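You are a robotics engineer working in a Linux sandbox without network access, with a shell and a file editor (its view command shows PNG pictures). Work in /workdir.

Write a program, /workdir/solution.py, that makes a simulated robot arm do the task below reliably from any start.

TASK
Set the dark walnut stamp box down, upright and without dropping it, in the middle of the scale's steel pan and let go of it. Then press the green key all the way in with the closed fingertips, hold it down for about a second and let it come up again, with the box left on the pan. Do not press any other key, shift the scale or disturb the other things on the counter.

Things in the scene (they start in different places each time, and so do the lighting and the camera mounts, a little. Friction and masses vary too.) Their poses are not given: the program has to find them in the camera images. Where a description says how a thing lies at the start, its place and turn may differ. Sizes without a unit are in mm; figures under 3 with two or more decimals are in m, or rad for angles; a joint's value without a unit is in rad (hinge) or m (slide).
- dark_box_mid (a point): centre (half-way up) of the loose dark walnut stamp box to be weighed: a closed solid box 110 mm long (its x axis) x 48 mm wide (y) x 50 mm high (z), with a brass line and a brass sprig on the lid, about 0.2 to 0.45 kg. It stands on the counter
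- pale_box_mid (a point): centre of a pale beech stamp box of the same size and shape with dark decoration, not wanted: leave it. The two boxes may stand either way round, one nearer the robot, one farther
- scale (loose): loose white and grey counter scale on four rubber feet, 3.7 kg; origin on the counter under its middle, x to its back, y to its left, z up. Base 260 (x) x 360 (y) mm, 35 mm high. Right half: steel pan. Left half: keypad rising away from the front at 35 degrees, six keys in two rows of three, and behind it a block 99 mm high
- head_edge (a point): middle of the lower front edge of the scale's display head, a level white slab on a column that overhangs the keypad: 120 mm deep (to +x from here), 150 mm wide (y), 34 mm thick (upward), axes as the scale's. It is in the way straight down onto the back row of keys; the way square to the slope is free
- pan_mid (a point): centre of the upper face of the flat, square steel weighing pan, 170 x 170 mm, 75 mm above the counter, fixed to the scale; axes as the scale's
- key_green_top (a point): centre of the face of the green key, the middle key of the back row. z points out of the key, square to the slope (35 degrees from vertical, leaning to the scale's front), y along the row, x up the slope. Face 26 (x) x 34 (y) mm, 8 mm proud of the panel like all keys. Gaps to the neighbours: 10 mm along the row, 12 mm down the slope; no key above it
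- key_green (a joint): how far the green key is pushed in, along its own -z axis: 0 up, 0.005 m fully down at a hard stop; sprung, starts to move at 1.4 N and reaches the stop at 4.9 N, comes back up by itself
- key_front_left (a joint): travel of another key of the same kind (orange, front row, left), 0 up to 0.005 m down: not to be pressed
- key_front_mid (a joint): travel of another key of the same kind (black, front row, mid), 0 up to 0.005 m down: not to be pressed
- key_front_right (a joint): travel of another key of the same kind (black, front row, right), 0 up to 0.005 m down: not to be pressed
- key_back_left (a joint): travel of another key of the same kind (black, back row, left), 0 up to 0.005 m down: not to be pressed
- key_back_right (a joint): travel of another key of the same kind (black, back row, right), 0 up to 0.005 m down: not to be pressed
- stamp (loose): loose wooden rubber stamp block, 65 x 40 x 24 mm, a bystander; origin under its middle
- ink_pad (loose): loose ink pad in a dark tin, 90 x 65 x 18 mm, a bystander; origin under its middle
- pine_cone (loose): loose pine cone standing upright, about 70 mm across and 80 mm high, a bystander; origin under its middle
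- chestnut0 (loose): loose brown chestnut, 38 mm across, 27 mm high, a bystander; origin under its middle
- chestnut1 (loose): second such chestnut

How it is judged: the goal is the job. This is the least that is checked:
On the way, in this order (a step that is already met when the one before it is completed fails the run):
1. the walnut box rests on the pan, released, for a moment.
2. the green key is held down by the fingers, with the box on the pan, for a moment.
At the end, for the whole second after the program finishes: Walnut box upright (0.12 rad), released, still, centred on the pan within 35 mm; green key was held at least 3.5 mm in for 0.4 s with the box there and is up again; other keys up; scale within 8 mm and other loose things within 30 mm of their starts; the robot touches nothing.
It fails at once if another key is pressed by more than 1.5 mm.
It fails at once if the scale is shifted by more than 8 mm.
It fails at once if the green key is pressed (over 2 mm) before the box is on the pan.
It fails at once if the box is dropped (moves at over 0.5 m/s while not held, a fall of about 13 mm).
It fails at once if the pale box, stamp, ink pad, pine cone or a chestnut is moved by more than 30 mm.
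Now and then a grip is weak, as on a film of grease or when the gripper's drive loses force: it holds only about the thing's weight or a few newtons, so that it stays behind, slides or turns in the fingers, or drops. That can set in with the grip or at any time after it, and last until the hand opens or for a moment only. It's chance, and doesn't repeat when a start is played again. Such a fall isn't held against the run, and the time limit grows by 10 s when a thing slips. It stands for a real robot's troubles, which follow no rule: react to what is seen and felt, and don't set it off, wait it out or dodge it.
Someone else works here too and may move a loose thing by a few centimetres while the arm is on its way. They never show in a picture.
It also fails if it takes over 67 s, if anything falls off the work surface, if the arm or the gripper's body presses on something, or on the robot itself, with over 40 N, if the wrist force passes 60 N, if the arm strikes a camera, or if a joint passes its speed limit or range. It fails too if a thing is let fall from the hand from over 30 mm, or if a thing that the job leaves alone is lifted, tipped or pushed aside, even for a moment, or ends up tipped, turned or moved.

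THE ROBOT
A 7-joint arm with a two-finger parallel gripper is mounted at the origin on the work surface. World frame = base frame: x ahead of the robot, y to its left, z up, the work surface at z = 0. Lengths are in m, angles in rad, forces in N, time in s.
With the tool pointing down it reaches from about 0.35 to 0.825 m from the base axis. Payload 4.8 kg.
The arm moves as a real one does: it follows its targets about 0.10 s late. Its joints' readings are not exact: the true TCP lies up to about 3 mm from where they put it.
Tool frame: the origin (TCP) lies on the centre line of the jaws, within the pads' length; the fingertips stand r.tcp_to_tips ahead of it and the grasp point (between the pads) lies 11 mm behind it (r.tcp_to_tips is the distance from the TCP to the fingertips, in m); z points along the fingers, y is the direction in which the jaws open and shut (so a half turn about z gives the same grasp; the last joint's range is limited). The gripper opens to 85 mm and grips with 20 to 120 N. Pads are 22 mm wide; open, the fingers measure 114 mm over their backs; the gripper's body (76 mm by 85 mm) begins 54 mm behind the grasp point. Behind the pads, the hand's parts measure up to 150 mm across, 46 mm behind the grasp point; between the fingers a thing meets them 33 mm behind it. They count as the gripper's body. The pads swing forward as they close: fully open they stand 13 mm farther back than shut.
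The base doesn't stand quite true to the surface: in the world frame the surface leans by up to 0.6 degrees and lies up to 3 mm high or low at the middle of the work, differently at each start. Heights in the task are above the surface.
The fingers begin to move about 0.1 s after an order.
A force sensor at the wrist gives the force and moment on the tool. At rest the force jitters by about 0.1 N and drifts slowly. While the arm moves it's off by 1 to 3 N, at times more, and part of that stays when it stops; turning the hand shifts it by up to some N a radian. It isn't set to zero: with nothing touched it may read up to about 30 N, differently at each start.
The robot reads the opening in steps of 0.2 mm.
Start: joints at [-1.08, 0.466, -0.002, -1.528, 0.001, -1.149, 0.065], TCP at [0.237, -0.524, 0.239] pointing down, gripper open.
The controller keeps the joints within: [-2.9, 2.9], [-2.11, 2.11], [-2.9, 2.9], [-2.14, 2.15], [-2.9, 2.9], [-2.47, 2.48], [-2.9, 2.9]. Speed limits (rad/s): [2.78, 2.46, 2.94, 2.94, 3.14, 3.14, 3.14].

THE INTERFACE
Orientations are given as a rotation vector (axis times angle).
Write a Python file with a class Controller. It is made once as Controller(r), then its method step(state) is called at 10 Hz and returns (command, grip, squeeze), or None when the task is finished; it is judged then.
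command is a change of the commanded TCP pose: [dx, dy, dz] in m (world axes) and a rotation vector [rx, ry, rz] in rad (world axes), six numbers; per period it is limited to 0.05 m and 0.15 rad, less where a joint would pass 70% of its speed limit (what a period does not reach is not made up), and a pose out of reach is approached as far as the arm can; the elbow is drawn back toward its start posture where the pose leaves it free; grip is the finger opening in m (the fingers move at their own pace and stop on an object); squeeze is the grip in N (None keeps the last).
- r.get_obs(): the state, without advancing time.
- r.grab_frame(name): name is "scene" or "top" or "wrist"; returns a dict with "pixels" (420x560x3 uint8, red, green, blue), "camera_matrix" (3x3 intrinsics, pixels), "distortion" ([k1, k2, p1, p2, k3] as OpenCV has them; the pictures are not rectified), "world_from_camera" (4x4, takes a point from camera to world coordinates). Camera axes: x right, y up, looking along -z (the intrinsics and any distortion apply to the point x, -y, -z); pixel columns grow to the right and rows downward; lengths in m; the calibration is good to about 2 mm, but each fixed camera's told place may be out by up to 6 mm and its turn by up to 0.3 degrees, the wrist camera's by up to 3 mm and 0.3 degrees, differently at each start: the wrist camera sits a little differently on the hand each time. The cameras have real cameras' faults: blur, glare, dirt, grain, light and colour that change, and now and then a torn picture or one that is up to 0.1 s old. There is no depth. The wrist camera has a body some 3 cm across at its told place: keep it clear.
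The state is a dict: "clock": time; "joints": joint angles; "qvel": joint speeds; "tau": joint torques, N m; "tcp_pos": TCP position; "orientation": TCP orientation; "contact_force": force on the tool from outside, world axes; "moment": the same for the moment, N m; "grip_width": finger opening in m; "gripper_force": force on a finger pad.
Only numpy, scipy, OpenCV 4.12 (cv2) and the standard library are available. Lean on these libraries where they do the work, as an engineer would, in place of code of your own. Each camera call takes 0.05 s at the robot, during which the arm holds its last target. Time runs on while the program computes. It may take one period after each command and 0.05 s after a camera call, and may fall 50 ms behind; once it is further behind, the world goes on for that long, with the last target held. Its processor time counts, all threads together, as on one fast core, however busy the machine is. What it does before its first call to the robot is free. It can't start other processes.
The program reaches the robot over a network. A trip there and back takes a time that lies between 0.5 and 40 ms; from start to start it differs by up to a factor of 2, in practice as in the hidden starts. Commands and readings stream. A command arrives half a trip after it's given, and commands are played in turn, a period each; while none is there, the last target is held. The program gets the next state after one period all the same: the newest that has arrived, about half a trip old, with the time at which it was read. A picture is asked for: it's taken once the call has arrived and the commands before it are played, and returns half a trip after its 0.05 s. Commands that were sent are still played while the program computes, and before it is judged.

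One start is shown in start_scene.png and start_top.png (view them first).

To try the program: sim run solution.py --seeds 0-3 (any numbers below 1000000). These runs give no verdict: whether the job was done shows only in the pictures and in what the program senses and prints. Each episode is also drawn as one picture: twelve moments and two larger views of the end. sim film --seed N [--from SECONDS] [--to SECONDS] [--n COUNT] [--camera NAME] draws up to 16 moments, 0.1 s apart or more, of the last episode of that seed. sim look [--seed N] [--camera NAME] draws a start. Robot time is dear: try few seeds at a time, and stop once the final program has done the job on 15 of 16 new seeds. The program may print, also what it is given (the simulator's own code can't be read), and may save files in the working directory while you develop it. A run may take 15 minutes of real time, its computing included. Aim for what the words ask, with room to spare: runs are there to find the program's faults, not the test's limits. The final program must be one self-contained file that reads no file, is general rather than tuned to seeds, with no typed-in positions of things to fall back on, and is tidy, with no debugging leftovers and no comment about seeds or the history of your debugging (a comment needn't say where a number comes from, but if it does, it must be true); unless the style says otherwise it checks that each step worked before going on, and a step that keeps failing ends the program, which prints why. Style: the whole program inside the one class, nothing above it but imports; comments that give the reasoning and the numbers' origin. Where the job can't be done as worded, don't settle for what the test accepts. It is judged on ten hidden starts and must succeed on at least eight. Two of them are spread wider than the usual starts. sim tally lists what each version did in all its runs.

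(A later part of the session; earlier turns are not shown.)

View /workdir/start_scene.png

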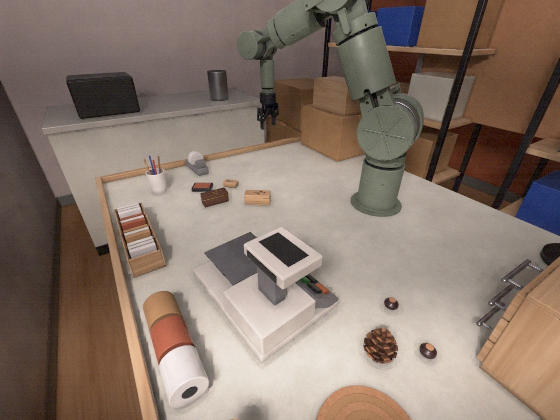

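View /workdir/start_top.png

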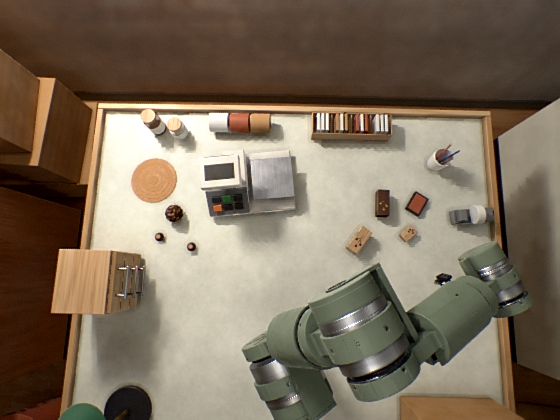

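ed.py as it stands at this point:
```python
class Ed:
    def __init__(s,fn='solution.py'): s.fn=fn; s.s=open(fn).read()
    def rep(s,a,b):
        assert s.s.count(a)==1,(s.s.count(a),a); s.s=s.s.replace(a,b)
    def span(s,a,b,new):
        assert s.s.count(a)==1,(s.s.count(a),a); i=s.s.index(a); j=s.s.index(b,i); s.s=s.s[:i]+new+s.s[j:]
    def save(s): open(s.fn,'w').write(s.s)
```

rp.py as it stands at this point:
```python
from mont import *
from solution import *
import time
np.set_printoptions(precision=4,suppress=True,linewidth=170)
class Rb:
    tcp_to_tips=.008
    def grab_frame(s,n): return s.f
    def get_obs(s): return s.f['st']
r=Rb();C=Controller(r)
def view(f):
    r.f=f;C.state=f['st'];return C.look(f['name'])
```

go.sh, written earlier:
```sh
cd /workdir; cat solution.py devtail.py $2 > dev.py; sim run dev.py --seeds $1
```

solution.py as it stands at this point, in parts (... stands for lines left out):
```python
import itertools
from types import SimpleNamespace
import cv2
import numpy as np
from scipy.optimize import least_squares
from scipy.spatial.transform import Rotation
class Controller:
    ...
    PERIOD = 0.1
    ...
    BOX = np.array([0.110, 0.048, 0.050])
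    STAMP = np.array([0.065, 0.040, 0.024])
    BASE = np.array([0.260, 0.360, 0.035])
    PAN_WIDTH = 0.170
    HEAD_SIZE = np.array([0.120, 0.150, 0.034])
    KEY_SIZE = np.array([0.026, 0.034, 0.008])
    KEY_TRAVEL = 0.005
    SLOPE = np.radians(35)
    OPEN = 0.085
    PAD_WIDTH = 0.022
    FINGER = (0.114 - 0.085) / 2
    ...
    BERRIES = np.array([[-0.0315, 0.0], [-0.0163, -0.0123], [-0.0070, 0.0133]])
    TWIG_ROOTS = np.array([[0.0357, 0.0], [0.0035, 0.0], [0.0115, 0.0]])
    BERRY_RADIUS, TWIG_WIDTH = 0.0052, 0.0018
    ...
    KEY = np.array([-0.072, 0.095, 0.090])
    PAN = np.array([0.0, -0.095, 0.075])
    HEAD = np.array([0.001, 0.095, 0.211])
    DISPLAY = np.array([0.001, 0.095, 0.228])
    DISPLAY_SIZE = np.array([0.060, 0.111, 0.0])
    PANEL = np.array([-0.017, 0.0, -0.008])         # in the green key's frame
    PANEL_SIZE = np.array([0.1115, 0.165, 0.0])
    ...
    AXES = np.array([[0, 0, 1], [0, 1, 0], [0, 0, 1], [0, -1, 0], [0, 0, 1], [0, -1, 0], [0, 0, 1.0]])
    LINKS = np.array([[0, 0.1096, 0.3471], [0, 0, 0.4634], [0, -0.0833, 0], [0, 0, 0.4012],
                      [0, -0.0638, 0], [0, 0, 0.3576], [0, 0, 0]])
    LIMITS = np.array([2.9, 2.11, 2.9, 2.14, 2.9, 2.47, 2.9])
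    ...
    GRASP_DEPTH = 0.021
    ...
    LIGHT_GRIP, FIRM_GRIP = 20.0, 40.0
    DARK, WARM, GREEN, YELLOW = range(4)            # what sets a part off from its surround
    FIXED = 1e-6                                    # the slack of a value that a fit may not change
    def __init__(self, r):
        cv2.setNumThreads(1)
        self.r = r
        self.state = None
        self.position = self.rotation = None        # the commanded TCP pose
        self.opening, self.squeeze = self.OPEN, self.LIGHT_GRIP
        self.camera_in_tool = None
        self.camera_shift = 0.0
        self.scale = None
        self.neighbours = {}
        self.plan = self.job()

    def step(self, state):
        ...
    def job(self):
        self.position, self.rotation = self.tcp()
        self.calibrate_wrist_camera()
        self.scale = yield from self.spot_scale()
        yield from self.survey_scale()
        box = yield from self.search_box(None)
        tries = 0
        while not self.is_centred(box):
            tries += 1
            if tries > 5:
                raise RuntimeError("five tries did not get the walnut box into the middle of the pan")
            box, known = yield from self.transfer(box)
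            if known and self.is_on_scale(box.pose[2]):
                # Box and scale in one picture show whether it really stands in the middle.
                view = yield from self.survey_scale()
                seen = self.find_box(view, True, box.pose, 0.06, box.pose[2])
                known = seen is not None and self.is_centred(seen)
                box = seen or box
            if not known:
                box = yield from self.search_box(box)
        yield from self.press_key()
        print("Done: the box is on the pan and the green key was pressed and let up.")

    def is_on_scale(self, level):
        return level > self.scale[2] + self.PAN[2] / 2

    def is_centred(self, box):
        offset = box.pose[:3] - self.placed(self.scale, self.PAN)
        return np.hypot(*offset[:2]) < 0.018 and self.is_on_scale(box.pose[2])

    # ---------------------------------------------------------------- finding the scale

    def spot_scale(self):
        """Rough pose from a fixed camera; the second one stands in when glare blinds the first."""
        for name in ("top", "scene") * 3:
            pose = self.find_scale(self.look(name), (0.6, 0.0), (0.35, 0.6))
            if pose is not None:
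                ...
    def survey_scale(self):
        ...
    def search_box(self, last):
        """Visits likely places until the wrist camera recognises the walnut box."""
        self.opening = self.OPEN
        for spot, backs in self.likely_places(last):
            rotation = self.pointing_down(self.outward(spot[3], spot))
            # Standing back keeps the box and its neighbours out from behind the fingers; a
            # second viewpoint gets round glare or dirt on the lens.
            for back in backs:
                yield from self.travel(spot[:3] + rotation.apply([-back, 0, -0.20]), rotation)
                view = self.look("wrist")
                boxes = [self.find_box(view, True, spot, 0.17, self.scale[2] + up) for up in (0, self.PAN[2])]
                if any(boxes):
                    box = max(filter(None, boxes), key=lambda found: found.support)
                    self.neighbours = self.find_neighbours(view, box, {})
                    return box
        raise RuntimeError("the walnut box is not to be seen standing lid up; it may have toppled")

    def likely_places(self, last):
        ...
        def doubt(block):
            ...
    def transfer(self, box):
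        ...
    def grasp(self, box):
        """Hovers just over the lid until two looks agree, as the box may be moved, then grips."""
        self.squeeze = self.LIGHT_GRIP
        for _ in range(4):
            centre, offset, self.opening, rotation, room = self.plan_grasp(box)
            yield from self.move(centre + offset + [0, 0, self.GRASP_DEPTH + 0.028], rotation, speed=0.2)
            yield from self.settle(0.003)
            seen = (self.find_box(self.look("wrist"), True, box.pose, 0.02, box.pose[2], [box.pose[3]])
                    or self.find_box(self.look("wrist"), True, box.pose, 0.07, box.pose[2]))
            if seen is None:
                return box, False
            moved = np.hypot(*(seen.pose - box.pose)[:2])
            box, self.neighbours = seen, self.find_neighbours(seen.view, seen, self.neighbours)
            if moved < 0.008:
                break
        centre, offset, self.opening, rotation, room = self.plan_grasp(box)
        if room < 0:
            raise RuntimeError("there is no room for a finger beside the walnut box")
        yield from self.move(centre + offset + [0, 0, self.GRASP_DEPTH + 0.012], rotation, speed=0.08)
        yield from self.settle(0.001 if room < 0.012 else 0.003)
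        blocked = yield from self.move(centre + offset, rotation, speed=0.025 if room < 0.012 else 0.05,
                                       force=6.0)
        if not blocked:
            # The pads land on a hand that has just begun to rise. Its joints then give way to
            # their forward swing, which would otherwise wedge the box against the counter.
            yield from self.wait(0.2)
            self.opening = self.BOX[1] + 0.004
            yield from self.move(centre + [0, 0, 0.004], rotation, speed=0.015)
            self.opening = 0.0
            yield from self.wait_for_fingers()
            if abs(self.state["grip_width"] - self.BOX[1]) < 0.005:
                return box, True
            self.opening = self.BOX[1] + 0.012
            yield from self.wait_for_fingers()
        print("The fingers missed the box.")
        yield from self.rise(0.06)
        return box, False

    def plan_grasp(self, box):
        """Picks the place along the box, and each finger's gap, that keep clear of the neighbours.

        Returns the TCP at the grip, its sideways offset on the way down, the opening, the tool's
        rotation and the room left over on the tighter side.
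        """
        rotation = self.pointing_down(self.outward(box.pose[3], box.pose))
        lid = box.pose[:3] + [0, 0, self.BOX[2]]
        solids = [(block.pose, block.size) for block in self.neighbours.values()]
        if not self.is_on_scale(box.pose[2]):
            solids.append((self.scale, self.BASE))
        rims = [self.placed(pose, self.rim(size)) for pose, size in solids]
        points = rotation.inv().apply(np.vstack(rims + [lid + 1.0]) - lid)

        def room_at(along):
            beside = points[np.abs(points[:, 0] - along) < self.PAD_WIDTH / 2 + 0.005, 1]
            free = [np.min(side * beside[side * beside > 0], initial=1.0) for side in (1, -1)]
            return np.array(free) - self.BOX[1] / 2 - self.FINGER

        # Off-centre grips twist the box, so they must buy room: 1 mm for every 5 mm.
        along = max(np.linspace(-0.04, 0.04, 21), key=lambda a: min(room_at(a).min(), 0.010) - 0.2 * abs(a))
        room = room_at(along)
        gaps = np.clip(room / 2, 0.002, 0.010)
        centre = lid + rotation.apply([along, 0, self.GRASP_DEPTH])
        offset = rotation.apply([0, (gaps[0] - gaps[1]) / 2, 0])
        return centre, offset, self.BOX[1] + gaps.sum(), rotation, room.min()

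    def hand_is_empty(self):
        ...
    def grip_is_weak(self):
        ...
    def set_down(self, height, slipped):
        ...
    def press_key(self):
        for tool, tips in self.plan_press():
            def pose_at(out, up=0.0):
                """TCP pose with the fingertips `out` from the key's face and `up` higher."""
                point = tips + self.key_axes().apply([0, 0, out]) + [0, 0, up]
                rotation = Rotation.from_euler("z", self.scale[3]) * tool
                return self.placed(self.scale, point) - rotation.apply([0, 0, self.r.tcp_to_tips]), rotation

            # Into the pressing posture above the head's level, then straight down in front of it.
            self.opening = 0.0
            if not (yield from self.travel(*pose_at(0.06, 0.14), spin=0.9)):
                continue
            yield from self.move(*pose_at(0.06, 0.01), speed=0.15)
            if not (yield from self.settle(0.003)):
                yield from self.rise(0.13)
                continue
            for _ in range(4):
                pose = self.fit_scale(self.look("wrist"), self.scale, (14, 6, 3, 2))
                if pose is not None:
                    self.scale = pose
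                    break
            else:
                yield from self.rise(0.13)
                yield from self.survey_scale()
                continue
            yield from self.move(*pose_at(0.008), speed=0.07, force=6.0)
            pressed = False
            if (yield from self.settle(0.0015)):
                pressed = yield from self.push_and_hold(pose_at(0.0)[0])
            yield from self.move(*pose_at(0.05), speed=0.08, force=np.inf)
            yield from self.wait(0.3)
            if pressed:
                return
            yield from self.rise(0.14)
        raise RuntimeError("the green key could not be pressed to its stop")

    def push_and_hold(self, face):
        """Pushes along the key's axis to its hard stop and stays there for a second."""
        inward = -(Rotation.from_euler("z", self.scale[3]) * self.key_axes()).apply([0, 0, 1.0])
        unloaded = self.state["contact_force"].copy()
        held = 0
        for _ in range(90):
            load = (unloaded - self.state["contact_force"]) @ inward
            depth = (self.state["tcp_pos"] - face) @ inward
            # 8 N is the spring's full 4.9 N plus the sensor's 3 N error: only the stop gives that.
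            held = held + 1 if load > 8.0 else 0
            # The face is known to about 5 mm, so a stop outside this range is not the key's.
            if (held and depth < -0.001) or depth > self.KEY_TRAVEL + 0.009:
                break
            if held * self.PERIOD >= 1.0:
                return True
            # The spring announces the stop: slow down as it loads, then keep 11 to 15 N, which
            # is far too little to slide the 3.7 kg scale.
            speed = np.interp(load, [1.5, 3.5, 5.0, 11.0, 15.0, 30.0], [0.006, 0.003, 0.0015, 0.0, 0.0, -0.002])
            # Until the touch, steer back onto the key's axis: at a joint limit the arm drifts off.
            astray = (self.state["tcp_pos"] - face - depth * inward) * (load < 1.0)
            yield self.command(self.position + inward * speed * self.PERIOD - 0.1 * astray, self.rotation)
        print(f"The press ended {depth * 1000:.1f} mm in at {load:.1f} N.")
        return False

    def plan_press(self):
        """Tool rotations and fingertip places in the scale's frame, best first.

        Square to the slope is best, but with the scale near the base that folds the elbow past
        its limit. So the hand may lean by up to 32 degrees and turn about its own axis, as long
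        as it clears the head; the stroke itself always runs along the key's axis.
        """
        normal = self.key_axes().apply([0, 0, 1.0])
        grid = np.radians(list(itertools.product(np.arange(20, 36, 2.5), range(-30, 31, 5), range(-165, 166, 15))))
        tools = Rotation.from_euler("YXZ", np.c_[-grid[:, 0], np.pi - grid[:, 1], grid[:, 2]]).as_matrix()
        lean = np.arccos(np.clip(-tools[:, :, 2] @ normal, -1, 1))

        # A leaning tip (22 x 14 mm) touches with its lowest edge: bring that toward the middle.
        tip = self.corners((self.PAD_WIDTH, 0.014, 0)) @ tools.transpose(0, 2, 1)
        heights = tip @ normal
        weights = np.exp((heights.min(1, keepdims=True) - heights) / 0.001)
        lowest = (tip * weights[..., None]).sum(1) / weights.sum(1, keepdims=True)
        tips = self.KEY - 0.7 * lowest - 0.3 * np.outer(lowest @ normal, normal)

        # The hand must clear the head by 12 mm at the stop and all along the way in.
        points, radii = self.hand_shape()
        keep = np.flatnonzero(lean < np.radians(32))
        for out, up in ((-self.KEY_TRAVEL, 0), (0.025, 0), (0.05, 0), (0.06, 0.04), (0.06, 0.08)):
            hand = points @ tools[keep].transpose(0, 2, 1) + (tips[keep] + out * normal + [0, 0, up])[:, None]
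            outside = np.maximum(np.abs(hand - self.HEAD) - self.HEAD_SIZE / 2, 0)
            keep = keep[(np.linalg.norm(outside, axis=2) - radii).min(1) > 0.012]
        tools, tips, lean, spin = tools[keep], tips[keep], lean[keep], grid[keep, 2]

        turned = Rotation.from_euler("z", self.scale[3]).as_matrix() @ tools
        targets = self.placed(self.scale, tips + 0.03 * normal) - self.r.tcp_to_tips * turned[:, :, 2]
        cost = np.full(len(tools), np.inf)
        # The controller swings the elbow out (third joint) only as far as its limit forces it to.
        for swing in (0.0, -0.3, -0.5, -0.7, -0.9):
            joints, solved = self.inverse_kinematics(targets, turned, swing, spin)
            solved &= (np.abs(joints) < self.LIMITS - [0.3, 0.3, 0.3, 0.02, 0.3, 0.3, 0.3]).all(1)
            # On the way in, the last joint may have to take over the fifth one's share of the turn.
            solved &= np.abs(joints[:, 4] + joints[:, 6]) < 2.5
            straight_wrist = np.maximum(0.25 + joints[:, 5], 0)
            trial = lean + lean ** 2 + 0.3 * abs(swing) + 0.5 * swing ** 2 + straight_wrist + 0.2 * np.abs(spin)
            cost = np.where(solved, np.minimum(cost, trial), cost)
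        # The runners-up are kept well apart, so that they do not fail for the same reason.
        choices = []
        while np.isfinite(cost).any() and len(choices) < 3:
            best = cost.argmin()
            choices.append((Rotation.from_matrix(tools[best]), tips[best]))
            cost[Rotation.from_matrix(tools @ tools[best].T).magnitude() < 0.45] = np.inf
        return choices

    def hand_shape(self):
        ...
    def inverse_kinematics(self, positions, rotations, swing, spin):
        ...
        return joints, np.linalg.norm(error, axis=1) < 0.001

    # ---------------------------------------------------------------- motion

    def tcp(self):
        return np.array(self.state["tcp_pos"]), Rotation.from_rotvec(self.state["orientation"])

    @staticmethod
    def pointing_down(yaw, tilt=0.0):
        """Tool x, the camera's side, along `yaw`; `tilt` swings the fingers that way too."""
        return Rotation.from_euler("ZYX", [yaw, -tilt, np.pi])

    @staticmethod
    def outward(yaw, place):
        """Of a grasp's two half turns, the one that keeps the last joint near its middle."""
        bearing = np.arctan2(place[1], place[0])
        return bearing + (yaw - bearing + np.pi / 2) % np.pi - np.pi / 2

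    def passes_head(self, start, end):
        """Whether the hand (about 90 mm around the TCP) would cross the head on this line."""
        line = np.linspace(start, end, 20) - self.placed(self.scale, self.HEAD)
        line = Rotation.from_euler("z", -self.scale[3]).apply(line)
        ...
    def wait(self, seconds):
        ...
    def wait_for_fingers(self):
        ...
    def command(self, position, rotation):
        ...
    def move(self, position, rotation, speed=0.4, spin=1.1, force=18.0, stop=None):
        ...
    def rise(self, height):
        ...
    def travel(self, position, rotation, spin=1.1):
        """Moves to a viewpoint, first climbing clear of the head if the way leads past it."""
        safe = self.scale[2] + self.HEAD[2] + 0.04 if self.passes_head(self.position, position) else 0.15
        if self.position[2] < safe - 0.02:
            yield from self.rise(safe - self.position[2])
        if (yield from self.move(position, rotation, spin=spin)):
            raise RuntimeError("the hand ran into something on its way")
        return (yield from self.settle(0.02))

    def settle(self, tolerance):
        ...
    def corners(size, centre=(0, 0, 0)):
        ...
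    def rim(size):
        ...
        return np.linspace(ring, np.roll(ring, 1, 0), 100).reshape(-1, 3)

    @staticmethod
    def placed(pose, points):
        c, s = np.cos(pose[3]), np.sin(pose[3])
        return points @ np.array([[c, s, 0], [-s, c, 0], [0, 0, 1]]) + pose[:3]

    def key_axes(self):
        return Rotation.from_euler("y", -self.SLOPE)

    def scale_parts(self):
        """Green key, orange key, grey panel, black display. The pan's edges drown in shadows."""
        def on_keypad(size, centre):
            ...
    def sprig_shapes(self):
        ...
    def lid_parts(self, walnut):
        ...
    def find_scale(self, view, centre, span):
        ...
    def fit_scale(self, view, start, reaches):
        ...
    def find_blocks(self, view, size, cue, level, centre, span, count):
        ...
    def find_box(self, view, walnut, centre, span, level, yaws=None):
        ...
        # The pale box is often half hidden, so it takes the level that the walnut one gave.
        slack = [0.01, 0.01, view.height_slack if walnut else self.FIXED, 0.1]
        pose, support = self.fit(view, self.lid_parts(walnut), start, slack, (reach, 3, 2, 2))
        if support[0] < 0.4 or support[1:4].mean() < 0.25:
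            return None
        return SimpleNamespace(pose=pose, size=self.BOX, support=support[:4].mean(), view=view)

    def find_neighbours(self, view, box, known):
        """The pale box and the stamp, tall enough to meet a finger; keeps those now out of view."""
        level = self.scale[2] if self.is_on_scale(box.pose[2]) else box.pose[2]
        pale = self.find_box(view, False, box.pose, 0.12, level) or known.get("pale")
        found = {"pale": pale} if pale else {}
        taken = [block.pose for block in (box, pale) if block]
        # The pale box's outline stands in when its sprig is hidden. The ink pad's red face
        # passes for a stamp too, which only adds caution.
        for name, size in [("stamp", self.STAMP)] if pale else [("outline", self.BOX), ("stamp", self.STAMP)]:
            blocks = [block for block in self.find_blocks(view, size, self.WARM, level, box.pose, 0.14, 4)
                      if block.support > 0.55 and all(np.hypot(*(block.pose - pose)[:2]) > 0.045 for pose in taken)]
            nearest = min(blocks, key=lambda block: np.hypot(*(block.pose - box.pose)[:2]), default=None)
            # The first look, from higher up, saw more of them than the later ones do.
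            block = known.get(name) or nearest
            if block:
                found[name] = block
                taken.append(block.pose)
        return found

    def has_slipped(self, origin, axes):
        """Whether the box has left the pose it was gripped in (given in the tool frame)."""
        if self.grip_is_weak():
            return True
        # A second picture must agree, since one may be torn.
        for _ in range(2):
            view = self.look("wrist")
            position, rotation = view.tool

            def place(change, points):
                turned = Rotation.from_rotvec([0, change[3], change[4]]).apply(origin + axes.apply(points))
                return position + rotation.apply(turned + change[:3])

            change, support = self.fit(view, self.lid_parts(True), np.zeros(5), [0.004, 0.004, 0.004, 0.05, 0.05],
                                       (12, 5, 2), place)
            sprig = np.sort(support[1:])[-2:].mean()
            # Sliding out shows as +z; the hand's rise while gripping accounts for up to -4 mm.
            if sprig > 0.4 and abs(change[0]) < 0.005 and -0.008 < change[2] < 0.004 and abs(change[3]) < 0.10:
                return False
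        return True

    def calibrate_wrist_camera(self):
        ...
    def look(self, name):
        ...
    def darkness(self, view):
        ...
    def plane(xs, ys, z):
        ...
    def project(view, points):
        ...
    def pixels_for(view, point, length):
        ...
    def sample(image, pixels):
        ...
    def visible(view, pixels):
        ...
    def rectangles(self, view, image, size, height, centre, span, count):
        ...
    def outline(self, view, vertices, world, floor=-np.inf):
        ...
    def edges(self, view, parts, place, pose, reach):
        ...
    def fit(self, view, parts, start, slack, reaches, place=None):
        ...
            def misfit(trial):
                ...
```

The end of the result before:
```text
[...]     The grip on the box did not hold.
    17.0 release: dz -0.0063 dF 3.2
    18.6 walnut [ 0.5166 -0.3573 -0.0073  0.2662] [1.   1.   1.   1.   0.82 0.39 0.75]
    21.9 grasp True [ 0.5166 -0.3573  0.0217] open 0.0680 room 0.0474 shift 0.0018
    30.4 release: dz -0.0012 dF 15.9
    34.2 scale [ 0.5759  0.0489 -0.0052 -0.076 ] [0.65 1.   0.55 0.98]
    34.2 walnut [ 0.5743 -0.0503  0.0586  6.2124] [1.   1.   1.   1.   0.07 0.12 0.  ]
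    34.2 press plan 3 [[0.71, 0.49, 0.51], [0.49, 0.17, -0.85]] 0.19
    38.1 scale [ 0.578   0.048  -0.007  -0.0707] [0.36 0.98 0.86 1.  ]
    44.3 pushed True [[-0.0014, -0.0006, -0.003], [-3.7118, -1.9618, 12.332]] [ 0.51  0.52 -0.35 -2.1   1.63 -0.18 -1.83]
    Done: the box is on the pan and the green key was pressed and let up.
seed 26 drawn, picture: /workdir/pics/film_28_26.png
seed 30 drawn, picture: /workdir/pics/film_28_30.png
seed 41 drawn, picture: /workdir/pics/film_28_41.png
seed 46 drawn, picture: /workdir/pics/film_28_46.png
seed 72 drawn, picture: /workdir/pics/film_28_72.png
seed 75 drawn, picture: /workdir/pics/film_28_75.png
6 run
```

```bash
cd /workdir; python3 - <<'E'
from ed import Ed
e=Ed()
e.span("    def find_neighbours(","    def has_slipped",'''    def find_neighbours(self, view, box):
        """What is tall enough to meet a finger: the pale box and the stamp."""
        level = self.scale[2] if self.is_on_scale(box.pose[2]) else box.pose[2]
        pale = self.find_box(view, False, box.pose, 0.13, level)
        found = [pale] if pale else []
        # The pale box's outline stands in when its sprig is hidden. The ink pad's red face
        # passes for a stamp too, which only adds caution.
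        for size in [self.STAMP] if pale else [self.BOX, self.STAMP]:
            for block in self.find_blocks(view, size, self.WARM, level, box.pose, 0.14, 5):
                if block.support > 0.55 and all(self.apart(block, other) > 0.045 for other in found + [box]):
                    found.append(block)
        return found

''')
e.rep("self.find_neighbours(view, box, {})","self.find_neighbours(view, box)")
e.rep("self.neighbours = {}","self.neighbours = []");e.rep("self.neighbours.values()","self.neighbours")
e.span("            moved = np.hypot(*(seen.pose","            if moved < 0.008",'''            moved, box = self.apart(seen, box), seen
            # The pale box may have been moved as well; it is the only one as tall as the lid.
            pale = self.find_box(seen.view, False, box.pose, 0.10, box.pose[2])
            if pale:
                self.neighbours = [pale] + [other for other in self.neighbours if self.apart(pale, other) > 0.04]
''')
e.rep("    def key_axes(self):",'''    @staticmethod
    def apart(one, other):
        return np.hypot(*(one.pose - other.pose)[:2])

    def key_axes(self):''')
e.rep("(0.0, -0.3, -0.5, -0.7, -0.9)","(0.0, -0.3, -0.5, -0.7, -0.9, -1.15)")
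e.span("            straight_wrist =","            cost = np.where",'''            # Preferred: square to the key, elbow up, wrist bent (it is singular when straight)
            # and the hand little turned. The widest swing is a last resort.
            trial = (lean + lean ** 2 + 0.3 * abs(swing) + 0.5 * swing ** 2 + 2.0 * (swing < -1)
                     + np.maximum(0.25 + joints[:, 5], 0) + 0.2 * np.abs(spin))
''')
e.span("        safe = self.scale[2] + self.HEAD[2]","        if self.position[2] < safe",'''        over_head = self.scale[2] + self.HEAD[2] + 0.04
        if self.passes_head(position, position):
            position = np.r_[position[:2], max(position[2], over_head)]
        safe = over_head if self.passes_head(self.position, position) else 0.15
''')
e.rep('''        yield from self.press_key()
        print("Done: the box is on the pan and the green key was pressed and let up.")''','''        print(f"The box stands {self.off_centre(box) * 1000:.0f} mm from the middle of the pan.")
        yield from self.press_key()
        print("Done.")''')
e.span("    def is_centred(","    # ---------------------------------------------------------------- finding the scale",'''    def off_centre(self, box):
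        return np.hypot(*(box.pose[:2] - self.placed(self.scale, self.PAN)[:2]))

    def is_centred(self, box):
        # Half the 35 mm allowed, leaving the rest for measuring error.
        return self.is_on_scale(box.pose[2]) and self.off_centre(box) < 0.018

''')
e.rep("            if held * self.PERIOD >= 1.0:\n",'''            if held * self.PERIOD >= 1.0:
                print(f"The green key was held at its stop for a second with {load:.0f} N.")
''')
e.rep('raise RuntimeError("the green key could not be pressed to its stop")','raise RuntimeError("no reachable posture got the green key pressed to its stop")')
e.save()
E
cat > injA.py <<'E'
Dev=Controller
class Controller(Dev):
    # box leaves the hand during the first lift (low), later leaves it just over the pan
    phase=0;n2=0
    def step(s,st):
        st=dict(st);holding=s.opening==0 and 0.044<st['grip_width']<0.05 and st['gripper_force']>5
        z=st['tcp_pos'][2]
        if s.phase==0 and holding: s.z0=z;s.phase=1
        if s.phase==1 and z>s.z0+0.005: s.phase=2;print('INJECT')
        if s.phase==3 and holding and z>s.z0+0.095: s.phase=4
        if s.phase==4 and z<s.z0+0.080: s.phase=5;print('INJECT')
        if s.phase in(2,5): st['grip_width']=0.0
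        out=super().step(st)
        if s.phase in(2,5):
            if s.opening>0: s.phase+=1
            elif out: out=(out[0],0.06,out[2])
        return out
E
cat > injB.py <<'E'
Dev=Controller
class Controller(Dev):
    # the scale is believed 28 mm off for the first carry
    first=True
    def transfer(s,box):
        true=s.scale.copy()
        if s.first: s.scale=s.scale+[0.022,-0.018,0,0]
        o=yield from super().transfer(box)
        s.scale=true;s.first=False
        return o
E
sh go.sh 101 injA.py | grep -v "held False"; sh go.sh 102 injB.py| grep -v "held False"
```

```text
seed 101: ran (44.12 s, 1.7 s of it while the program computed)
  peaks (forces smoothed over 0.04 s; joint_speed as a share of its limit): {'wrist_N': 11.94, 'joint_speed': 0.44}
  printed:
    /workdir/data/r_215389016.pkl
    0.0 scale [ 0.6411  0.0147 -0.     -0.2932] [0.75 0.75 0.81 1.  ]
    3.8 scale [ 0.6416  0.0162 -0.0057 -0.3039] [0.73 0.71 0.71 1.  ]
    6.6 walnut [ 0.5844 -0.3423 -0.0014  5.8849] [1.   0.3  0.6  0.4  0.02 0.   0.  ]
    8.5 walnut [ 0.5842 -0.3423 -0.0011  5.8834] [1.   0.9  0.8  0.9  0.06 0.06 0.5 ]
    11.8 grasp True [ 0.5842 -0.3423  0.0279] open 0.0680 room 0.1400 shift -0.0001
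    INJECT
    The grip on the box did not hold.
    12.6 release: dz 0.0110 dF 0.0
    15.6 walnut [ 0.5869 -0.3458 -0.0016  5.8801] [1.  0.4 0.7 0.3 0.  0.  0. ]
    17.6 walnut [ 0.5867 -0.3458 -0.0011  5.8794] [1.   0.8  0.8  0.9  0.03 0.06 0.5 ]
    21.0 grasp True [ 0.5867 -0.3458  0.0279] open 0.0680 room 0.1428 shift -0.0001
    INJECT
    28.0 release: dz 0.0032 dF 0.3
    30.5 walnut [ 0.6144 -0.0751  0.0676  5.9784] [0.82 0.5  0.6  0.7  0.   0.   0.  ]
    30.5 walnut [ 0.6153 -0.0758  0.0729  5.9776] [1.   0.8  0.8  0.5  0.02 0.   0.  ]
    The box stands 2 mm from the middle of the pan.
    30.5 press plan 3 [[0.83, 0.26, 0.5], [0.54, -0.09, -0.84]] 0.21
    35.0 scale [ 0.642   0.0156 -0.0047 -0.3013] [0.48 0.71 0.8  0.  ]
    The green key was held at its stop for a second with 12 N.
    41.2 pushed True [[0.0001, -0.0002, -0.0047], [-0.3906, -1.4524, 11.6396]] [ 0.99  0.91 -0.64 -1.88 -0.1  -0.18  0.8 ]
    Done.
seed 101 drawn, picture: /workdir/pics/film_29_101.png
1 run
seed 102: ran (54.89 s, 1.5 s of it while the program computed)
  peaks (forces smoothed over 0.04 s; joint_speed as a share of its limit): {'wrist_N': 17.65, 'joint_speed': 0.74}; upsets: ['dark_box was moved 26 mm at 5.8 s']
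  printed:
    /workdir/data/r_215425125.pkl
    0.0 scale [0.5515 0.1225 0.     0.1755] [0.75 0.75 0.81 1.  ]
    3.8 scale [ 0.5513  0.1189 -0.0051  0.1749] [0.77 0.79 0.87 0.99]
    6.9 walnut [ 0.6132 -0.2787 -0.0085 -0.0654] [1.   1.   1.   1.   0.15 0.17 0.08]
    9.7 settle 0.003 True 1.1
    9.7 walnut [ 0.612  -0.2785 -0.0086 -0.0658] [1.   1.   1.   1.   0.48 0.28 0.33]
    13.0 grasp True [ 0.612  -0.2785  0.0204] open 0.0680 room 0.1643 shift 0.0004
    21.2 release: dz -0.0001 dF 15.5
    25.1 scale [ 0.5514  0.1188 -0.0051  0.1753] [0.92 0.79 0.56 1.  ]
    25.1 walnut [0.5977 0.0036 0.0584 0.1707] [0.72 0.8  0.8  1.   0.04 0.   0.12]
    26.9 walnut [0.5913 0.007  0.0679 0.1757] [0.71 0.8  0.8  0.9  0.43 0.21 0.17]
    29.2 walnut [0.5891 0.0066 0.0661 0.1736] [0.93 1.   1.   1.   0.48 0.28 0.35]
    31.8 settle 0.003 True 1.9
    34.3 grasp True [0.5891 0.0066 0.0951] open 0.0680 room 0.9615 shift 0.0004
    39.5 release: dz -0.0010 dF 19.2
    43.2 scale [ 0.5512  0.1188 -0.0049  0.175 ] [0.96 0.79 0.58 0.89]
    43.2 walnut [0.5759 0.0225 0.0593 0.1666] [0.62 0.8  0.7  1.   0.   0.   0.  ]
    The box stands 9 mm from the middle of the pan.
    43.2 press plan 3 [[0.75, 0.5, 0.43], [0.5, -0.0, -0.87]] 0.2
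    47.1 scale [ 0.5529  0.1205 -0.0054  0.1802] [0.48 0.98 0.79 0.  ]
    The green key was held at its stop for a second with 14 N.
    52.1 pushed True [[-0.0008, -0.0004, -0.0014], [4.2593, 2.3436, 14.0986]] [ 0.94  0.56 -0.44 -2.14  0.98 -0.01 -1.06]
    Done.
seed 102 drawn, picture: /workdir/pics/film_30_102.png
1 run
```

```bash
cd /workdir; cat > t9.py <<'E'
from rp import *
import glob
mm=cv2.minMaxLoc;M=[]
def spy(a):
    o=mm(a);M.append(o[1]);return o
cv2.minMaxLoc=spy
fit=Controller.fit
def f2(*a,**k):
    global U;p,U=fit(C,*a,**k);return p,U
C.fit=f2
for fn in sorted(glob.glob('data/r_*'))[7:]:
    fr,l=load(fn);o=[]
    for i,up in ((4,0),(4,.075),(2,0),(0,0)):
        f=fr[i];M.clear();U=np.zeros(7);b=C.find_box(view(f),True,f['st']['tcp_pos'],.17,-.003+up);o.append('%.2f %s %.2f %.2f z%s|'%(max(M),'Y' if b else '-',U[0],U[1:4].mean(),'%.3f'%b.pose[2] if b else '     '))
    print(fn[7:-4],*o)
E
python3 t9.py; sed -i 's/depth < -0.001/depth < -0.003/' solution.py; sed -n 1,440p solution.py
```

```text
214761985 0.90 Y 1.00 1.00 z0.000| 0.61 - 0.09 0.17 z     | 0.58 - 0.15 0.40 z     | 0.50 - 0.00 0.00 z     |
214762073 0.88 Y 0.84 0.90 z-0.007| 0.62 - 0.13 0.20 z     | 0.56 - 0.24 0.47 z     | 0.48 - 0.00 0.00 z     |
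214762107 0.85 Y 1.00 1.00 z-0.001| 0.63 - 0.15 0.20 z     | 0.60 - 0.20 0.40 z     | 0.50 - 0.00 0.00 z     |
214762162 0.87 Y 1.00 0.93 z0.001| 0.64 - 0.17 0.17 z     | 0.58 - 0.22 0.37 z     | 0.67 Y 1.00 0.97 z-0.013|
214791604 0.90 Y 0.98 1.00 z-0.004| 0.63 - 0.08 0.13 z     | 0.58 - 0.16 0.37 z     | 0.50 - 0.00 0.00 z     |
214797982 0.89 Y 1.00 0.80 z-0.005| 0.63 - 0.13 0.30 z     | 0.57 - 0.14 0.37 z     | 0.48 - 0.00 0.00 z     |
214932077 0.88 Y 0.97 0.97 z-0.001| 0.57 - 0.10 0.20 z     | 0.56 - 0.24 0.43 z     | 0.48 - 0.00 0.00 z     |
214932119 0.91 Y 1.00 1.00 z-0.004| 0.59 - 0.03 0.10 z     | 0.59 - 0.22 0.40 z     | 0.50 - 0.00 0.00 z     |
214932126 0.89 Y 1.00 0.67 z-0.002| 0.58 - 0.00 0.07 z     | 0.58 - 0.09 0.37 z     | 0.51 - 0.11 0.17 z     |
214932143 0.84 Y 1.00 0.93 z0.000| 0.62 - 0.17 0.17 z     | 0.59 - 0.22 0.37 z     | 0.67 Y 1.00 0.97 z-0.013|
214962774 0.91 Y 1.00 1.00 z-0.004| 0.63 - 0.10 0.17 z     | 0.58 - 0.16 0.40 z     | 0.49 - 0.00 0.00 z     |
214964034 0.91 Y 1.00 0.50 z-0.007| 0.63 - 0.13 0.23 z     | 0.58 - 0.24 0.47 z     | 0.82 Y 1.00 0.93 z-0.008|
215275285 0.90 Y 1.00 0.97 z-0.002| 0.61 - 0.13 0.27 z     | 0.58 - 0.21 0.40 z     | 0.51 - 0.14 0.17 z     |
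215275292 0.89 Y 1.00 0.97 z0.005| 0.67 - 0.05 0.17 z     | 0.58 - 0.17 0.47 z     | 0.76 Y 1.00 0.97 z-0.007|
215275312 0.92 Y 1.00 0.93 z-0.004| 0.59 - 0.15 0.17 z     | 0.58 - 0.23 0.43 z     | 0.50 - 0.00 0.00 z     |
215275418 0.90 Y 1.00 0.87 z-0.003| 0.63 - 0.15 0.13 z     | 0.55 - 0.12 0.30 z     | 0.51 - 0.14 0.67 z     |
215305546 0.89 Y 0.90 0.87 z-0.001| 0.58 - 0.34 0.30 z     | 0.60 - 0.22 0.43 z     | 0.43 - 0.00 0.00 z     |
215306447 0.92 Y 1.00 0.80 z-0.007| 0.59 - 0.51 0.17 z     | 0.58 - 0.21 0.33 z     | 0.49 - 0.00 0.00 z     |
215389016 0.92 Y 1.00 0.43 z-0.001| 0.63 - 0.36 0.10 z     | 0.57 - 0.14 0.40 z     | 0.49 - 0.00 0.00 z     |
215425125 0.89 Y 1.00 1.00 z-0.009| 0.61 - 0.16 0.20 z     | 0.59 - 0.20 0.37 z     | 0.49 - 0.00 0.00 z     |
import itertools
from types import SimpleNamespace

import cv2
import numpy as np
from scipy.optimize import least_squares
from scipy.spatial.transform import Rotation


class Controller:
    """Puts the walnut box on the scale's pan, then presses the green key.

    Things are found by fitting the outlines of their known shapes to edges in the pictures,
    which holds up under changing light. The fixed cameras only say where to look; whatever
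    the hand acts on is measured with the wrist camera just before. A thing's pose is
    (x, y, z, yaw) of the point under its middle. The job is a generator that yields one
    command per period; a step that cannot be done raises RuntimeError with the reason.
    """

    PERIOD = 0.1

    # From the task text.
    BOX = np.array([0.110, 0.048, 0.050])
    STAMP = np.array([0.065, 0.040, 0.024])
    BASE = np.array([0.260, 0.360, 0.035])
    PAN_WIDTH = 0.170
    HEAD_SIZE = np.array([0.120, 0.150, 0.034])
    KEY_SIZE = np.array([0.026, 0.034, 0.008])
    KEY_TRAVEL = 0.005
    SLOPE = np.radians(35)
    OPEN = 0.085
    PAD_WIDTH = 0.022
    FINGER = (0.114 - 0.085) / 2

    # The sprig on both lids, measured in wrist pictures: three berries, each on a twig.
    BERRIES = np.array([[-0.0315, 0.0], [-0.0163, -0.0123], [-0.0070, 0.0133]])
    TWIG_ROOTS = np.array([[0.0357, 0.0], [0.0035, 0.0], [0.0115, 0.0]])
    BERRY_RADIUS, TWIG_WIDTH = 0.0052, 0.0018

    # In the scale's frame; measured in wrist pictures, the key's height also by touch.
    KEY = np.array([-0.072, 0.095, 0.090])
    PAN = np.array([0.0, -0.095, 0.075])
    HEAD = np.array([0.001, 0.095, 0.211])
    DISPLAY = np.array([0.001, 0.095, 0.228])
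    DISPLAY_SIZE = np.array([0.060, 0.111, 0.0])
    PANEL = np.array([-0.017, 0.0, -0.008])         # in the green key's frame
    PANEL_SIZE = np.array([0.1115, 0.165, 0.0])

    # The arm: joint axes and the link after each joint, fitted to its joint and TCP readings.
    AXES = np.array([[0, 0, 1], [0, 1, 0], [0, 0, 1], [0, -1, 0], [0, 0, 1], [0, -1, 0], [0, 0, 1.0]])
    LINKS = np.array([[0, 0.1096, 0.3471], [0, 0, 0.4634], [0, -0.0833, 0], [0, 0, 0.4012],
                      [0, -0.0638, 0], [0, 0, 0.3576], [0, 0, 0]])
    LIMITS = np.array([2.9, 2.11, 2.9, 2.14, 2.9, 2.47, 2.9])

    # TCP below the lid: the tips stay about 25 mm up, above the ink pad, and the box hangs
    # with its centre of mass below the pads, where a weak grip turns it least.
    GRASP_DEPTH = 0.021
    # The pads swing forward as they close and the arm is stiff (about 25 N/mm). With a light
    # grip, still several times the box's weight, the box slides before a contact force gets
    # high. Only an off-centre grip needs more, to resist the twist.
    LIGHT_GRIP, FIRM_GRIP = 20.0, 40.0

    DARK, WARM, GREEN, YELLOW = range(4)            # what sets a part off from its surround
    FIXED = 1e-6                                    # the slack of a value that a fit may not change

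    def __init__(self, r):
        cv2.setNumThreads(1)
        self.r = r
        self.state = None
        self.position = self.rotation = None        # the commanded TCP pose
        self.opening, self.squeeze = self.OPEN, self.LIGHT_GRIP
        self.camera_in_tool = None
        self.camera_shift = 0.0
        self.scale = None
        self.neighbours = []
        self.plan = self.job()

    def step(self, state):
        self.state = state
        try:
            command = next(self.plan)
            return command, self.opening, self.squeeze
        except StopIteration:
            return None
        except RuntimeError as reason:
            print(f"Stopped at {state['clock']:.1f} s: {reason}")
            return None

    # ---------------------------------------------------------------- the job

    def job(self):
        self.position, self.rotation = self.tcp()
        self.calibrate_wrist_camera()
        self.scale = yield from self.spot_scale()
        yield from self.survey_scale()
        box = yield from self.search_box(None)
        tries = 0
        while not self.is_centred(box):
            tries += 1
            if tries > 5:
                raise RuntimeError("five tries did not get the walnut box into the middle of the pan")
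            box, known = yield from self.transfer(box)
            if known and self.is_on_scale(box.pose[2]):
                # Box and scale in one picture show whether it really stands in the middle.
                view = yield from self.survey_scale()
                seen = self.find_box(view, True, box.pose, 0.06, box.pose[2])
                known = seen is not None and self.is_centred(seen)
                box = seen or box
            if not known:
                box = yield from self.search_box(box)
        print(f"The box stands {self.off_centre(box) * 1000:.0f} mm from the middle of the pan.")
        yield from self.press_key()
        print("Done.")

    def is_on_scale(self, level):
        return level > self.scale[2] + self.PAN[2] / 2

    def off_centre(self, box):
        return np.hypot(*(box.pose[:2] - self.placed(self.scale, self.PAN)[:2]))

    def is_centred(self, box):
        # Half the 35 mm allowed, leaving the rest for measuring error.
        return self.is_on_scale(box.pose[2]) and self.off_centre(box) < 0.018

    # ---------------------------------------------------------------- finding the scale

    def spot_scale(self):
        """Rough pose from a fixed camera; the second one stands in when glare blinds the first."""
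        for name in ("top", "scene") * 3:
            pose = self.find_scale(self.look(name), (0.6, 0.0), (0.35, 0.6))
            if pose is not None:
                return pose
            yield from self.wait(0.2)
        raise RuntimeError("the scale is not seen by either fixed camera")

    def survey_scale(self):
        """Measures the scale from above its front, where keypad, display and pan are in view."""
        self.opening = self.OPEN
        for side in (-0.05, -0.09, -0.01):
            spot = self.placed(self.scale, self.KEY + [-0.06, side, 0.255])
            yield from self.travel(spot, self.pointing_down(self.scale[3], tilt=0.35))
            view = self.look("wrist")
            pose = self.fit_scale(view, self.scale, (14, 6, 3, 2))
            if pose is None:
                pose = self.find_scale(view, self.placed(self.scale, self.DISPLAY), 0.15)
            if pose is not None:
                self.scale = pose
                return view
        raise RuntimeError("the wrist camera cannot make out the scale")

    # ---------------------------------------------------------------- finding the box

    def search_box(self, last):
        """Visits likely places until the wrist camera recognises the walnut box."""
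        self.opening = self.OPEN
        for spot, backs in self.likely_places(last):
            rotation = self.pointing_down(self.outward(spot[3], spot))
            # Standing back keeps the box and its neighbours out from behind the fingers; a
            # second viewpoint gets round glare or dirt on the lens.
            for back in backs:
                yield from self.travel(spot[:3] + rotation.apply([-back, 0, -0.20]), rotation)
                view = self.look("wrist")
                boxes = [self.find_box(view, True, spot, 0.17, self.scale[2] + up) for up in (0, self.PAN[2])]
                if any(boxes):
                    box = max(filter(None, boxes), key=lambda found: found.support)
                    self.neighbours = self.find_neighbours(view, box)
                    return box
        raise RuntimeError("the walnut box is not to be seen standing lid up; it may have toppled")

    def likely_places(self, last):
        """Rough poses to look at, each with the distances to stand back by."""
        if last is not None:
            yield last.pose, (0.04, -0.01)
        view = self.look("top")
        blocks = self.find_blocks(view, self.BOX, self.DARK, self.scale[2], (0.5, -0.1), (0.35, 0.6), 8)
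        blocks = [b for b in blocks if b.colour[0] > 1.15 * b.colour[2] and b.support > 0.4
                  and 0.3 < np.hypot(*b.pose[:2]) < 0.85]

        def doubt(block):
            # Walnut shows about 0.4 of the counter's red: beech and ink more, the arm's gaps less.
            # Display, keys and pine cone can pass for it too, so the keypad's side comes last.
            left = Rotation.from_euler("z", -self.scale[3]).apply(block.pose[:3] - self.scale[:3])[1] > 0
            return 1.5 * abs(block.colour[0] - 0.4) - 0.6 * block.support + 0.6 * left

        for block in sorted(blocks, key=doubt)[:2]:
            yield block.pose, (0.04, -0.01)
        # Hidden from above: sweep the middle of the arm's reach, outward from the pan.
        pan = self.placed(self.scale, self.PAN)
        for turn in (-0.45, -0.9, 0.0, -1.3):
            bearing = np.arctan2(pan[1], pan[0]) + turn
            yield np.array([0.58 * np.cos(bearing), 0.58 * np.sin(bearing), 0.10, bearing]), (0.0,)

    # ---------------------------------------------------------------- moving the box

    def transfer(self, box):
        """One try at taking the box to the pan.

        Returns the box and whether its pose is known: it was set down, on the pan or back where
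        it stood, rather than lost. Opening the hand ends a weak grip, so the next try starts afresh.
        """
        box, gripped = yield from self.grasp(box)
        if not gripped:
            return box, False
        start, floor = self.tcp()[0], box.pose[2]
        below = start[2] - floor
        origin = self.rotation.inv().apply(box.pose[:3] - start)
        axes = self.rotation.inv() * Rotation.from_euler("z", box.pose[3])
        pan = self.placed(self.scale, self.PAN)
        rotation = self.pointing_down(self.outward(self.scale[3], pan))
        goal = pan - rotation.apply([origin[0], 0, 0])
        # The box's own footing gives the pan's height better than the distant view of the scale.
        pan_level = floor if self.is_on_scale(floor) else floor + self.PAN[2]
        # 25 mm over the pan clears its rim and keeps a fall short.
        goal[2] = pan_level + below + 0.025
        if self.passes_head(start, goal):
            goal[2] += self.HEAD[2] + self.HEAD_SIZE[2] / 2 - self.PAN[2]

        # The first 10 mm are slow, as the neighbours are close, and show whether the box follows.
        for height, speed, force in ((self.position[2] + 0.010, 0.04, np.inf), (goal[2], 0.14, 10.0)):
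            stopped = yield from self.move(np.r_[self.position[:2], height], self.rotation, speed=speed,
                                           force=force, stop=self.grip_is_weak)
            if abs(origin[0]) > 0.012:
                self.squeeze = self.FIRM_GRIP
            yield from self.wait(0.2)
            slipped = stopped or self.has_slipped(origin, axes)
            if slipped:
                break
        else:
            lifted = self.position, self.rotation
            slipped = yield from self.move(goal, rotation, speed=0.25, force=10.0, stop=self.hand_is_empty)
            if not slipped:
                yield from self.settle(0.008)
                floor, slipped = pan_level, self.has_slipped(origin, axes)
            elif not self.hand_is_empty():
                print("The box met something on its way.")
                yield from self.move(*lifted, speed=0.2, force=np.inf, stop=self.hand_is_empty)
        if slipped:
            print("The grip on the box did not hold.")
        kept = yield from self.set_down(floor + below, slipped)
        middle = self.position + self.rotation.apply(origin)
        box.pose = np.r_[middle[:2], floor, (self.rotation * axes).as_euler("ZYX")[0]]
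        return box, kept

    def grasp(self, box):
        """Hovers just over the lid until two looks agree, as the box may be moved, then grips."""
        self.squeeze = self.LIGHT_GRIP
        for _ in range(4):
            centre, offset, self.opening, rotation, room = self.plan_grasp(box)
            yield from self.move(centre + offset + [0, 0, self.GRASP_DEPTH + 0.028], rotation, speed=0.2)
            yield from self.settle(0.003)
            seen = (self.find_box(self.look("wrist"), True, box.pose, 0.02, box.pose[2], [box.pose[3]])
                    or self.find_box(self.look("wrist"), True, box.pose, 0.07, box.pose[2]))
            if seen is None:
                return box, False
            moved, box = self.apart(seen, box), seen
            # The pale box may have been moved as well; it is the only one as tall as the lid.
            pale = self.find_box(seen.view, False, box.pose, 0.10, box.pose[2])
            if pale:
                self.neighbours = [pale] + [other for other in self.neighbours if self.apart(pale, other) > 0.04]
            if moved < 0.008:
                break
        centre, offset, self.opening, rotation, room = self.plan_grasp(box)
        if room < 0:
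            raise RuntimeError("there is no room for a finger beside the walnut box")
        yield from self.move(centre + offset + [0, 0, self.GRASP_DEPTH + 0.012], rotation, speed=0.08)
        yield from self.settle(0.001 if room < 0.012 else 0.003)
        blocked = yield from self.move(centre + offset, rotation, speed=0.025 if room < 0.012 else 0.05,
                                       force=6.0)
        if not blocked:
            # The pads land on a hand that has just begun to rise. Its joints then give way to
            # their forward swing, which would otherwise wedge the box against the counter.
            yield from self.wait(0.2)
            self.opening = self.BOX[1] + 0.004
            yield from self.move(centre + [0, 0, 0.004], rotation, speed=0.015)
            self.opening = 0.0
            yield from self.wait_for_fingers()
            if abs(self.state["grip_width"] - self.BOX[1]) < 0.005:
                return box, True
            self.opening = self.BOX[1] + 0.012
            yield from self.wait_for_fingers()
        print("The fingers missed the box.")
        yield from self.rise(0.06)
        return box, False

    def plan_grasp(self, box):
        """Picks the place along the box, and each finger's gap, that keep clear of the neighbours.

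        Returns the TCP at the grip, its sideways offset on the way down, the opening, the tool's
        rotation and the room left over on the tighter side.
        """
        rotation = self.pointing_down(self.outward(box.pose[3], box.pose))
        lid = box.pose[:3] + [0, 0, self.BOX[2]]
        solids = [(block.pose, block.size) for block in self.neighbours]
        if not self.is_on_scale(box.pose[2]):
            solids.append((self.scale, self.BASE))
        rims = [self.placed(pose, self.rim(size)) for pose, size in solids]
        points = rotation.inv().apply(np.vstack(rims + [lid + 1.0]) - lid)

        def room_at(along):
            beside = points[np.abs(points[:, 0] - along) < self.PAD_WIDTH / 2 + 0.005, 1]
            free = [np.min(side * beside[side * beside > 0], initial=1.0) for side in (1, -1)]
            return np.array(free) - self.BOX[1] / 2 - self.FINGER

        # Off-centre grips twist the box, so they must buy room: 1 mm for every 5 mm.
        along = max(np.linspace(-0.04, 0.04, 21), key=lambda a: min(room_at(a).min(), 0.010) - 0.2 * abs(a))
        room = room_at(along)
        gaps = np.clip(room / 2, 0.002, 0.010)
        centre = lid + rotation.apply([along, 0, self.GRASP_DEPTH])
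        offset = rotation.apply([0, (gaps[0] - gaps[1]) / 2, 0])
        return centre, offset, self.BOX[1] + gaps.sum(), rotation, room.min()

    def hand_is_empty(self):
        return self.state["grip_width"] < self.BOX[1] - 0.008

    def grip_is_weak(self):
        return self.hand_is_empty() or self.state["gripper_force"] < self.LIGHT_GRIP / 2

    def set_down(self, height, slipped):
        """Lowers the box until the floor carries it (expected at TCP `height`) and lets go.

        Returns False if the box had left the hand before that.
        """
        yield from self.wait(0.1)
        hanging, speed = self.state["contact_force"][2], 0.0
        # One unbroken descent, since the joints stick at a halt and then jump. The last 6 mm,
        # which cover the counter's lean, go at 4 mm/s; a box that slid or turned in the fingers
        # hangs up to 25 mm lower, so then that stretch is slow as well.
        gaps = [0.005, 0.012, 0.025, 0.045, 0.080]
        speeds = [0.004, 0.006, 0.007, 0.04, 0.10] if slipped else [0.004, 0.014, 0.035, 0.07, 0.10]
        # The floor has the box when it takes 2.5 N. A turned box needs 10 N to be pushed level
        # again, and a weak grip gives neither: it slides until the hand is well past `height`.
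        while self.position[2] > height - (0.007 if slipped else 0.012) and not self.hand_is_empty():
            if self.state["contact_force"][2] - hanging > (10.0 if slipped else 2.5):
                yield self.command(np.r_[self.position[:2], self.state["tcp_pos"][2]], self.rotation)
                break
            speed = min(speed + 0.015, np.interp(self.position[2] - height, gaps, speeds))
            yield self.command(self.position - [0, 0, speed * self.PERIOD], self.rotation)
        kept = not self.hand_is_empty()
        self.opening = self.BOX[1] + 0.012
        yield from self.wait_for_fingers()
        yield from self.rise(0.055)
        return kept

    # ---------------------------------------------------------------- pressing the key

    def press_key(self):
        for tool, tips in self.plan_press():
            def pose_at(out, up=0.0):
                """TCP pose with the fingertips `out` from the key's face and `up` higher."""
                point = tips + self.key_axes().apply([0, 0, out]) + [0, 0, up]
                rotation = Rotation.from_euler("z", self.scale[3]) * tool
                return self.placed(self.scale, point) - rotation.apply([0, 0, self.r.tcp_to_tips]), rotation

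            # Into the pressing posture above the head's level, then straight down in front of it.
            self.opening = 0.0
            if not (yield from self.travel(*pose_at(0.06, 0.14), spin=0.9)):
                continue
            yield from self.move(*pose_at(0.06, 0.01), speed=0.15)
            if not (yield from self.settle(0.003)):
                yield from self.rise(0.13)
                continue
            for _ in range(4):
                pose = self.fit_scale(self.look("wrist"), self.scale, (14, 6, 3, 2))
                if pose is not None:
                    self.scale = pose
                    break
            else:
                yield from self.rise(0.13)
                yield from self.survey_scale()
                continue
            yield from self.move(*pose_at(0.008), speed=0.07, force=6.0)
            pressed = False
            if (yield from self.settle(0.0015)):
                pressed = yield from self.push_and_hold(pose_at(0.0)[0])
            yield from self.move(*pose_at(0.05), speed=0.08, force=np.inf)
            yield from self.wait(0.3)
            if pressed:
                return
            yield from self.rise(0.14)
        raise RuntimeError("no reachable posture got the green key pressed to its stop")

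    def push_and_hold(self, face):
        """Pushes along the key's axis to its hard stop and stays there for a second."""
        inward = -(Rotation.from_euler("z", self.scale[3]) * self.key_axes()).apply([0, 0, 1.0])
        unloaded = self.state["contact_force"].copy()
        held = 0
        for _ in range(90):
            load = (unloaded - self.state["contact_force"]) @ inward
            depth = (self.state["tcp_pos"] - face) @ inward
            # 8 N is the spring's full 4.9 N plus the sensor's 3 N error: only the stop gives that.
            held = held + 1 if load > 8.0 else 0
            # The face is known to about 5 mm, so a stop outside this range is not the key's.
            if (held and depth < -0.003) or depth > self.KEY_TRAVEL + 0.009:
                break
            if held * self.PERIOD >= 1.0:
                print(f"The green key was held at its stop for a second with {load:.0f} N.")
                return True
            # The spring announces the stop: slow down as it loads, then keep 11 to 15 N, which
            # is far too little to slide the 3.7 kg scale.
            speed = np.interp(load, [1.5, 3.5, 5.0, 11.0, 15.0, 30.0], [0.006, 0.003, 0.0015, 0.0, 0.0, -0.002])
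            # Until the touch, steer back onto the key's axis: at a joint limit the arm drifts off.
            astray = (self.state["tcp_pos"] - face - depth * inward) * (load < 1.0)
            yield self.command(self.position + inward * speed * self.PERIOD - 0.1 * astray, self.rotation)
        print(f"The press ended {depth * 1000:.1f} mm in at {load:.1f} N.")
        return False

    def plan_press(self):
        """Tool rotations and fingertip places in the scale's frame, best first.

        Square to the slope is best, but with the scale near the base that folds the elbow past
        its limit. So the hand may lean by up to 32 degrees and turn about its own axis, as long
        as it clears the head; the stroke itself always runs along the key's axis.
        """
        normal = self.key_axes().apply([0, 0, 1.0])
        grid = np.radians(list(itertools.product(np.arange(20, 36, 2.5), range(-30, 31, 5), range(-165, 166, 15))))
        tools = Rotation.from_euler("YXZ", np.c_[-grid[:, 0], np.pi - grid[:, 1], grid[:, 2]]).as_matrix()
        lean = np.arccos(np.clip(-tools[:, :, 2] @ normal, -1, 1))

        # A leaning tip (22 x 14 mm) touches with its lowest edge: bring that toward the middle.
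        tip = self.corners((self.PAD_WIDTH, 0.014, 0)) @ tools.transpose(0, 2, 1)
        heights = tip @ normal
        weights = np.exp((heights.min(1, keepdims=True) - heights) / 0.001)
        lowest = (tip * weights[..., None]).sum(1) / weights.sum(1, keepdims=True)
        tips = self.KEY - 0.7 * lowest - 0.3 * np.outer(lowest @ normal, normal)

        # The hand must clear the head by 12 mm at the stop and all along the way in.
        points, radii = self.hand_shape()
        keep = np.flatnonzero(lean < np.radians(32))
        for out, up in ((-self.KEY_TRAVEL, 0), (0.025, 0), (0.05, 0), (0.06, 0.04), (0.06, 0.08)):
            hand = points @ tools[keep].transpose(0, 2, 1) + (tips[keep] + out * normal + [0, 0, up])[:, None]
            outside = np.maximum(np.abs(hand - self.HEAD) - self.HEAD_SIZE / 2, 0)
            keep = keep[(np.linalg.norm(outside, axis=2) - radii).min(1) > 0.012]
        tools, tips, lean, spin = tools[keep], tips[keep], lean[keep], grid[keep, 2]

        turned = Rotation.from_euler("z", self.scale[3]).as_matrix() @ tools
        targets = self.placed(self.scale, tips + 0.03 * normal) - self.r.tcp_to_tips * turned[:, :, 2]
        cost = np.full(len(tools), np.inf)
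        # The controller swings the elbow out (third joint) only as far as its limit forces it to.
        for swing in (0.0, -0.3, -0.5, -0.7, -0.9, -1.15):
            joints, solved = self.inverse_kinematics(targets, turned, swing, spin)
```

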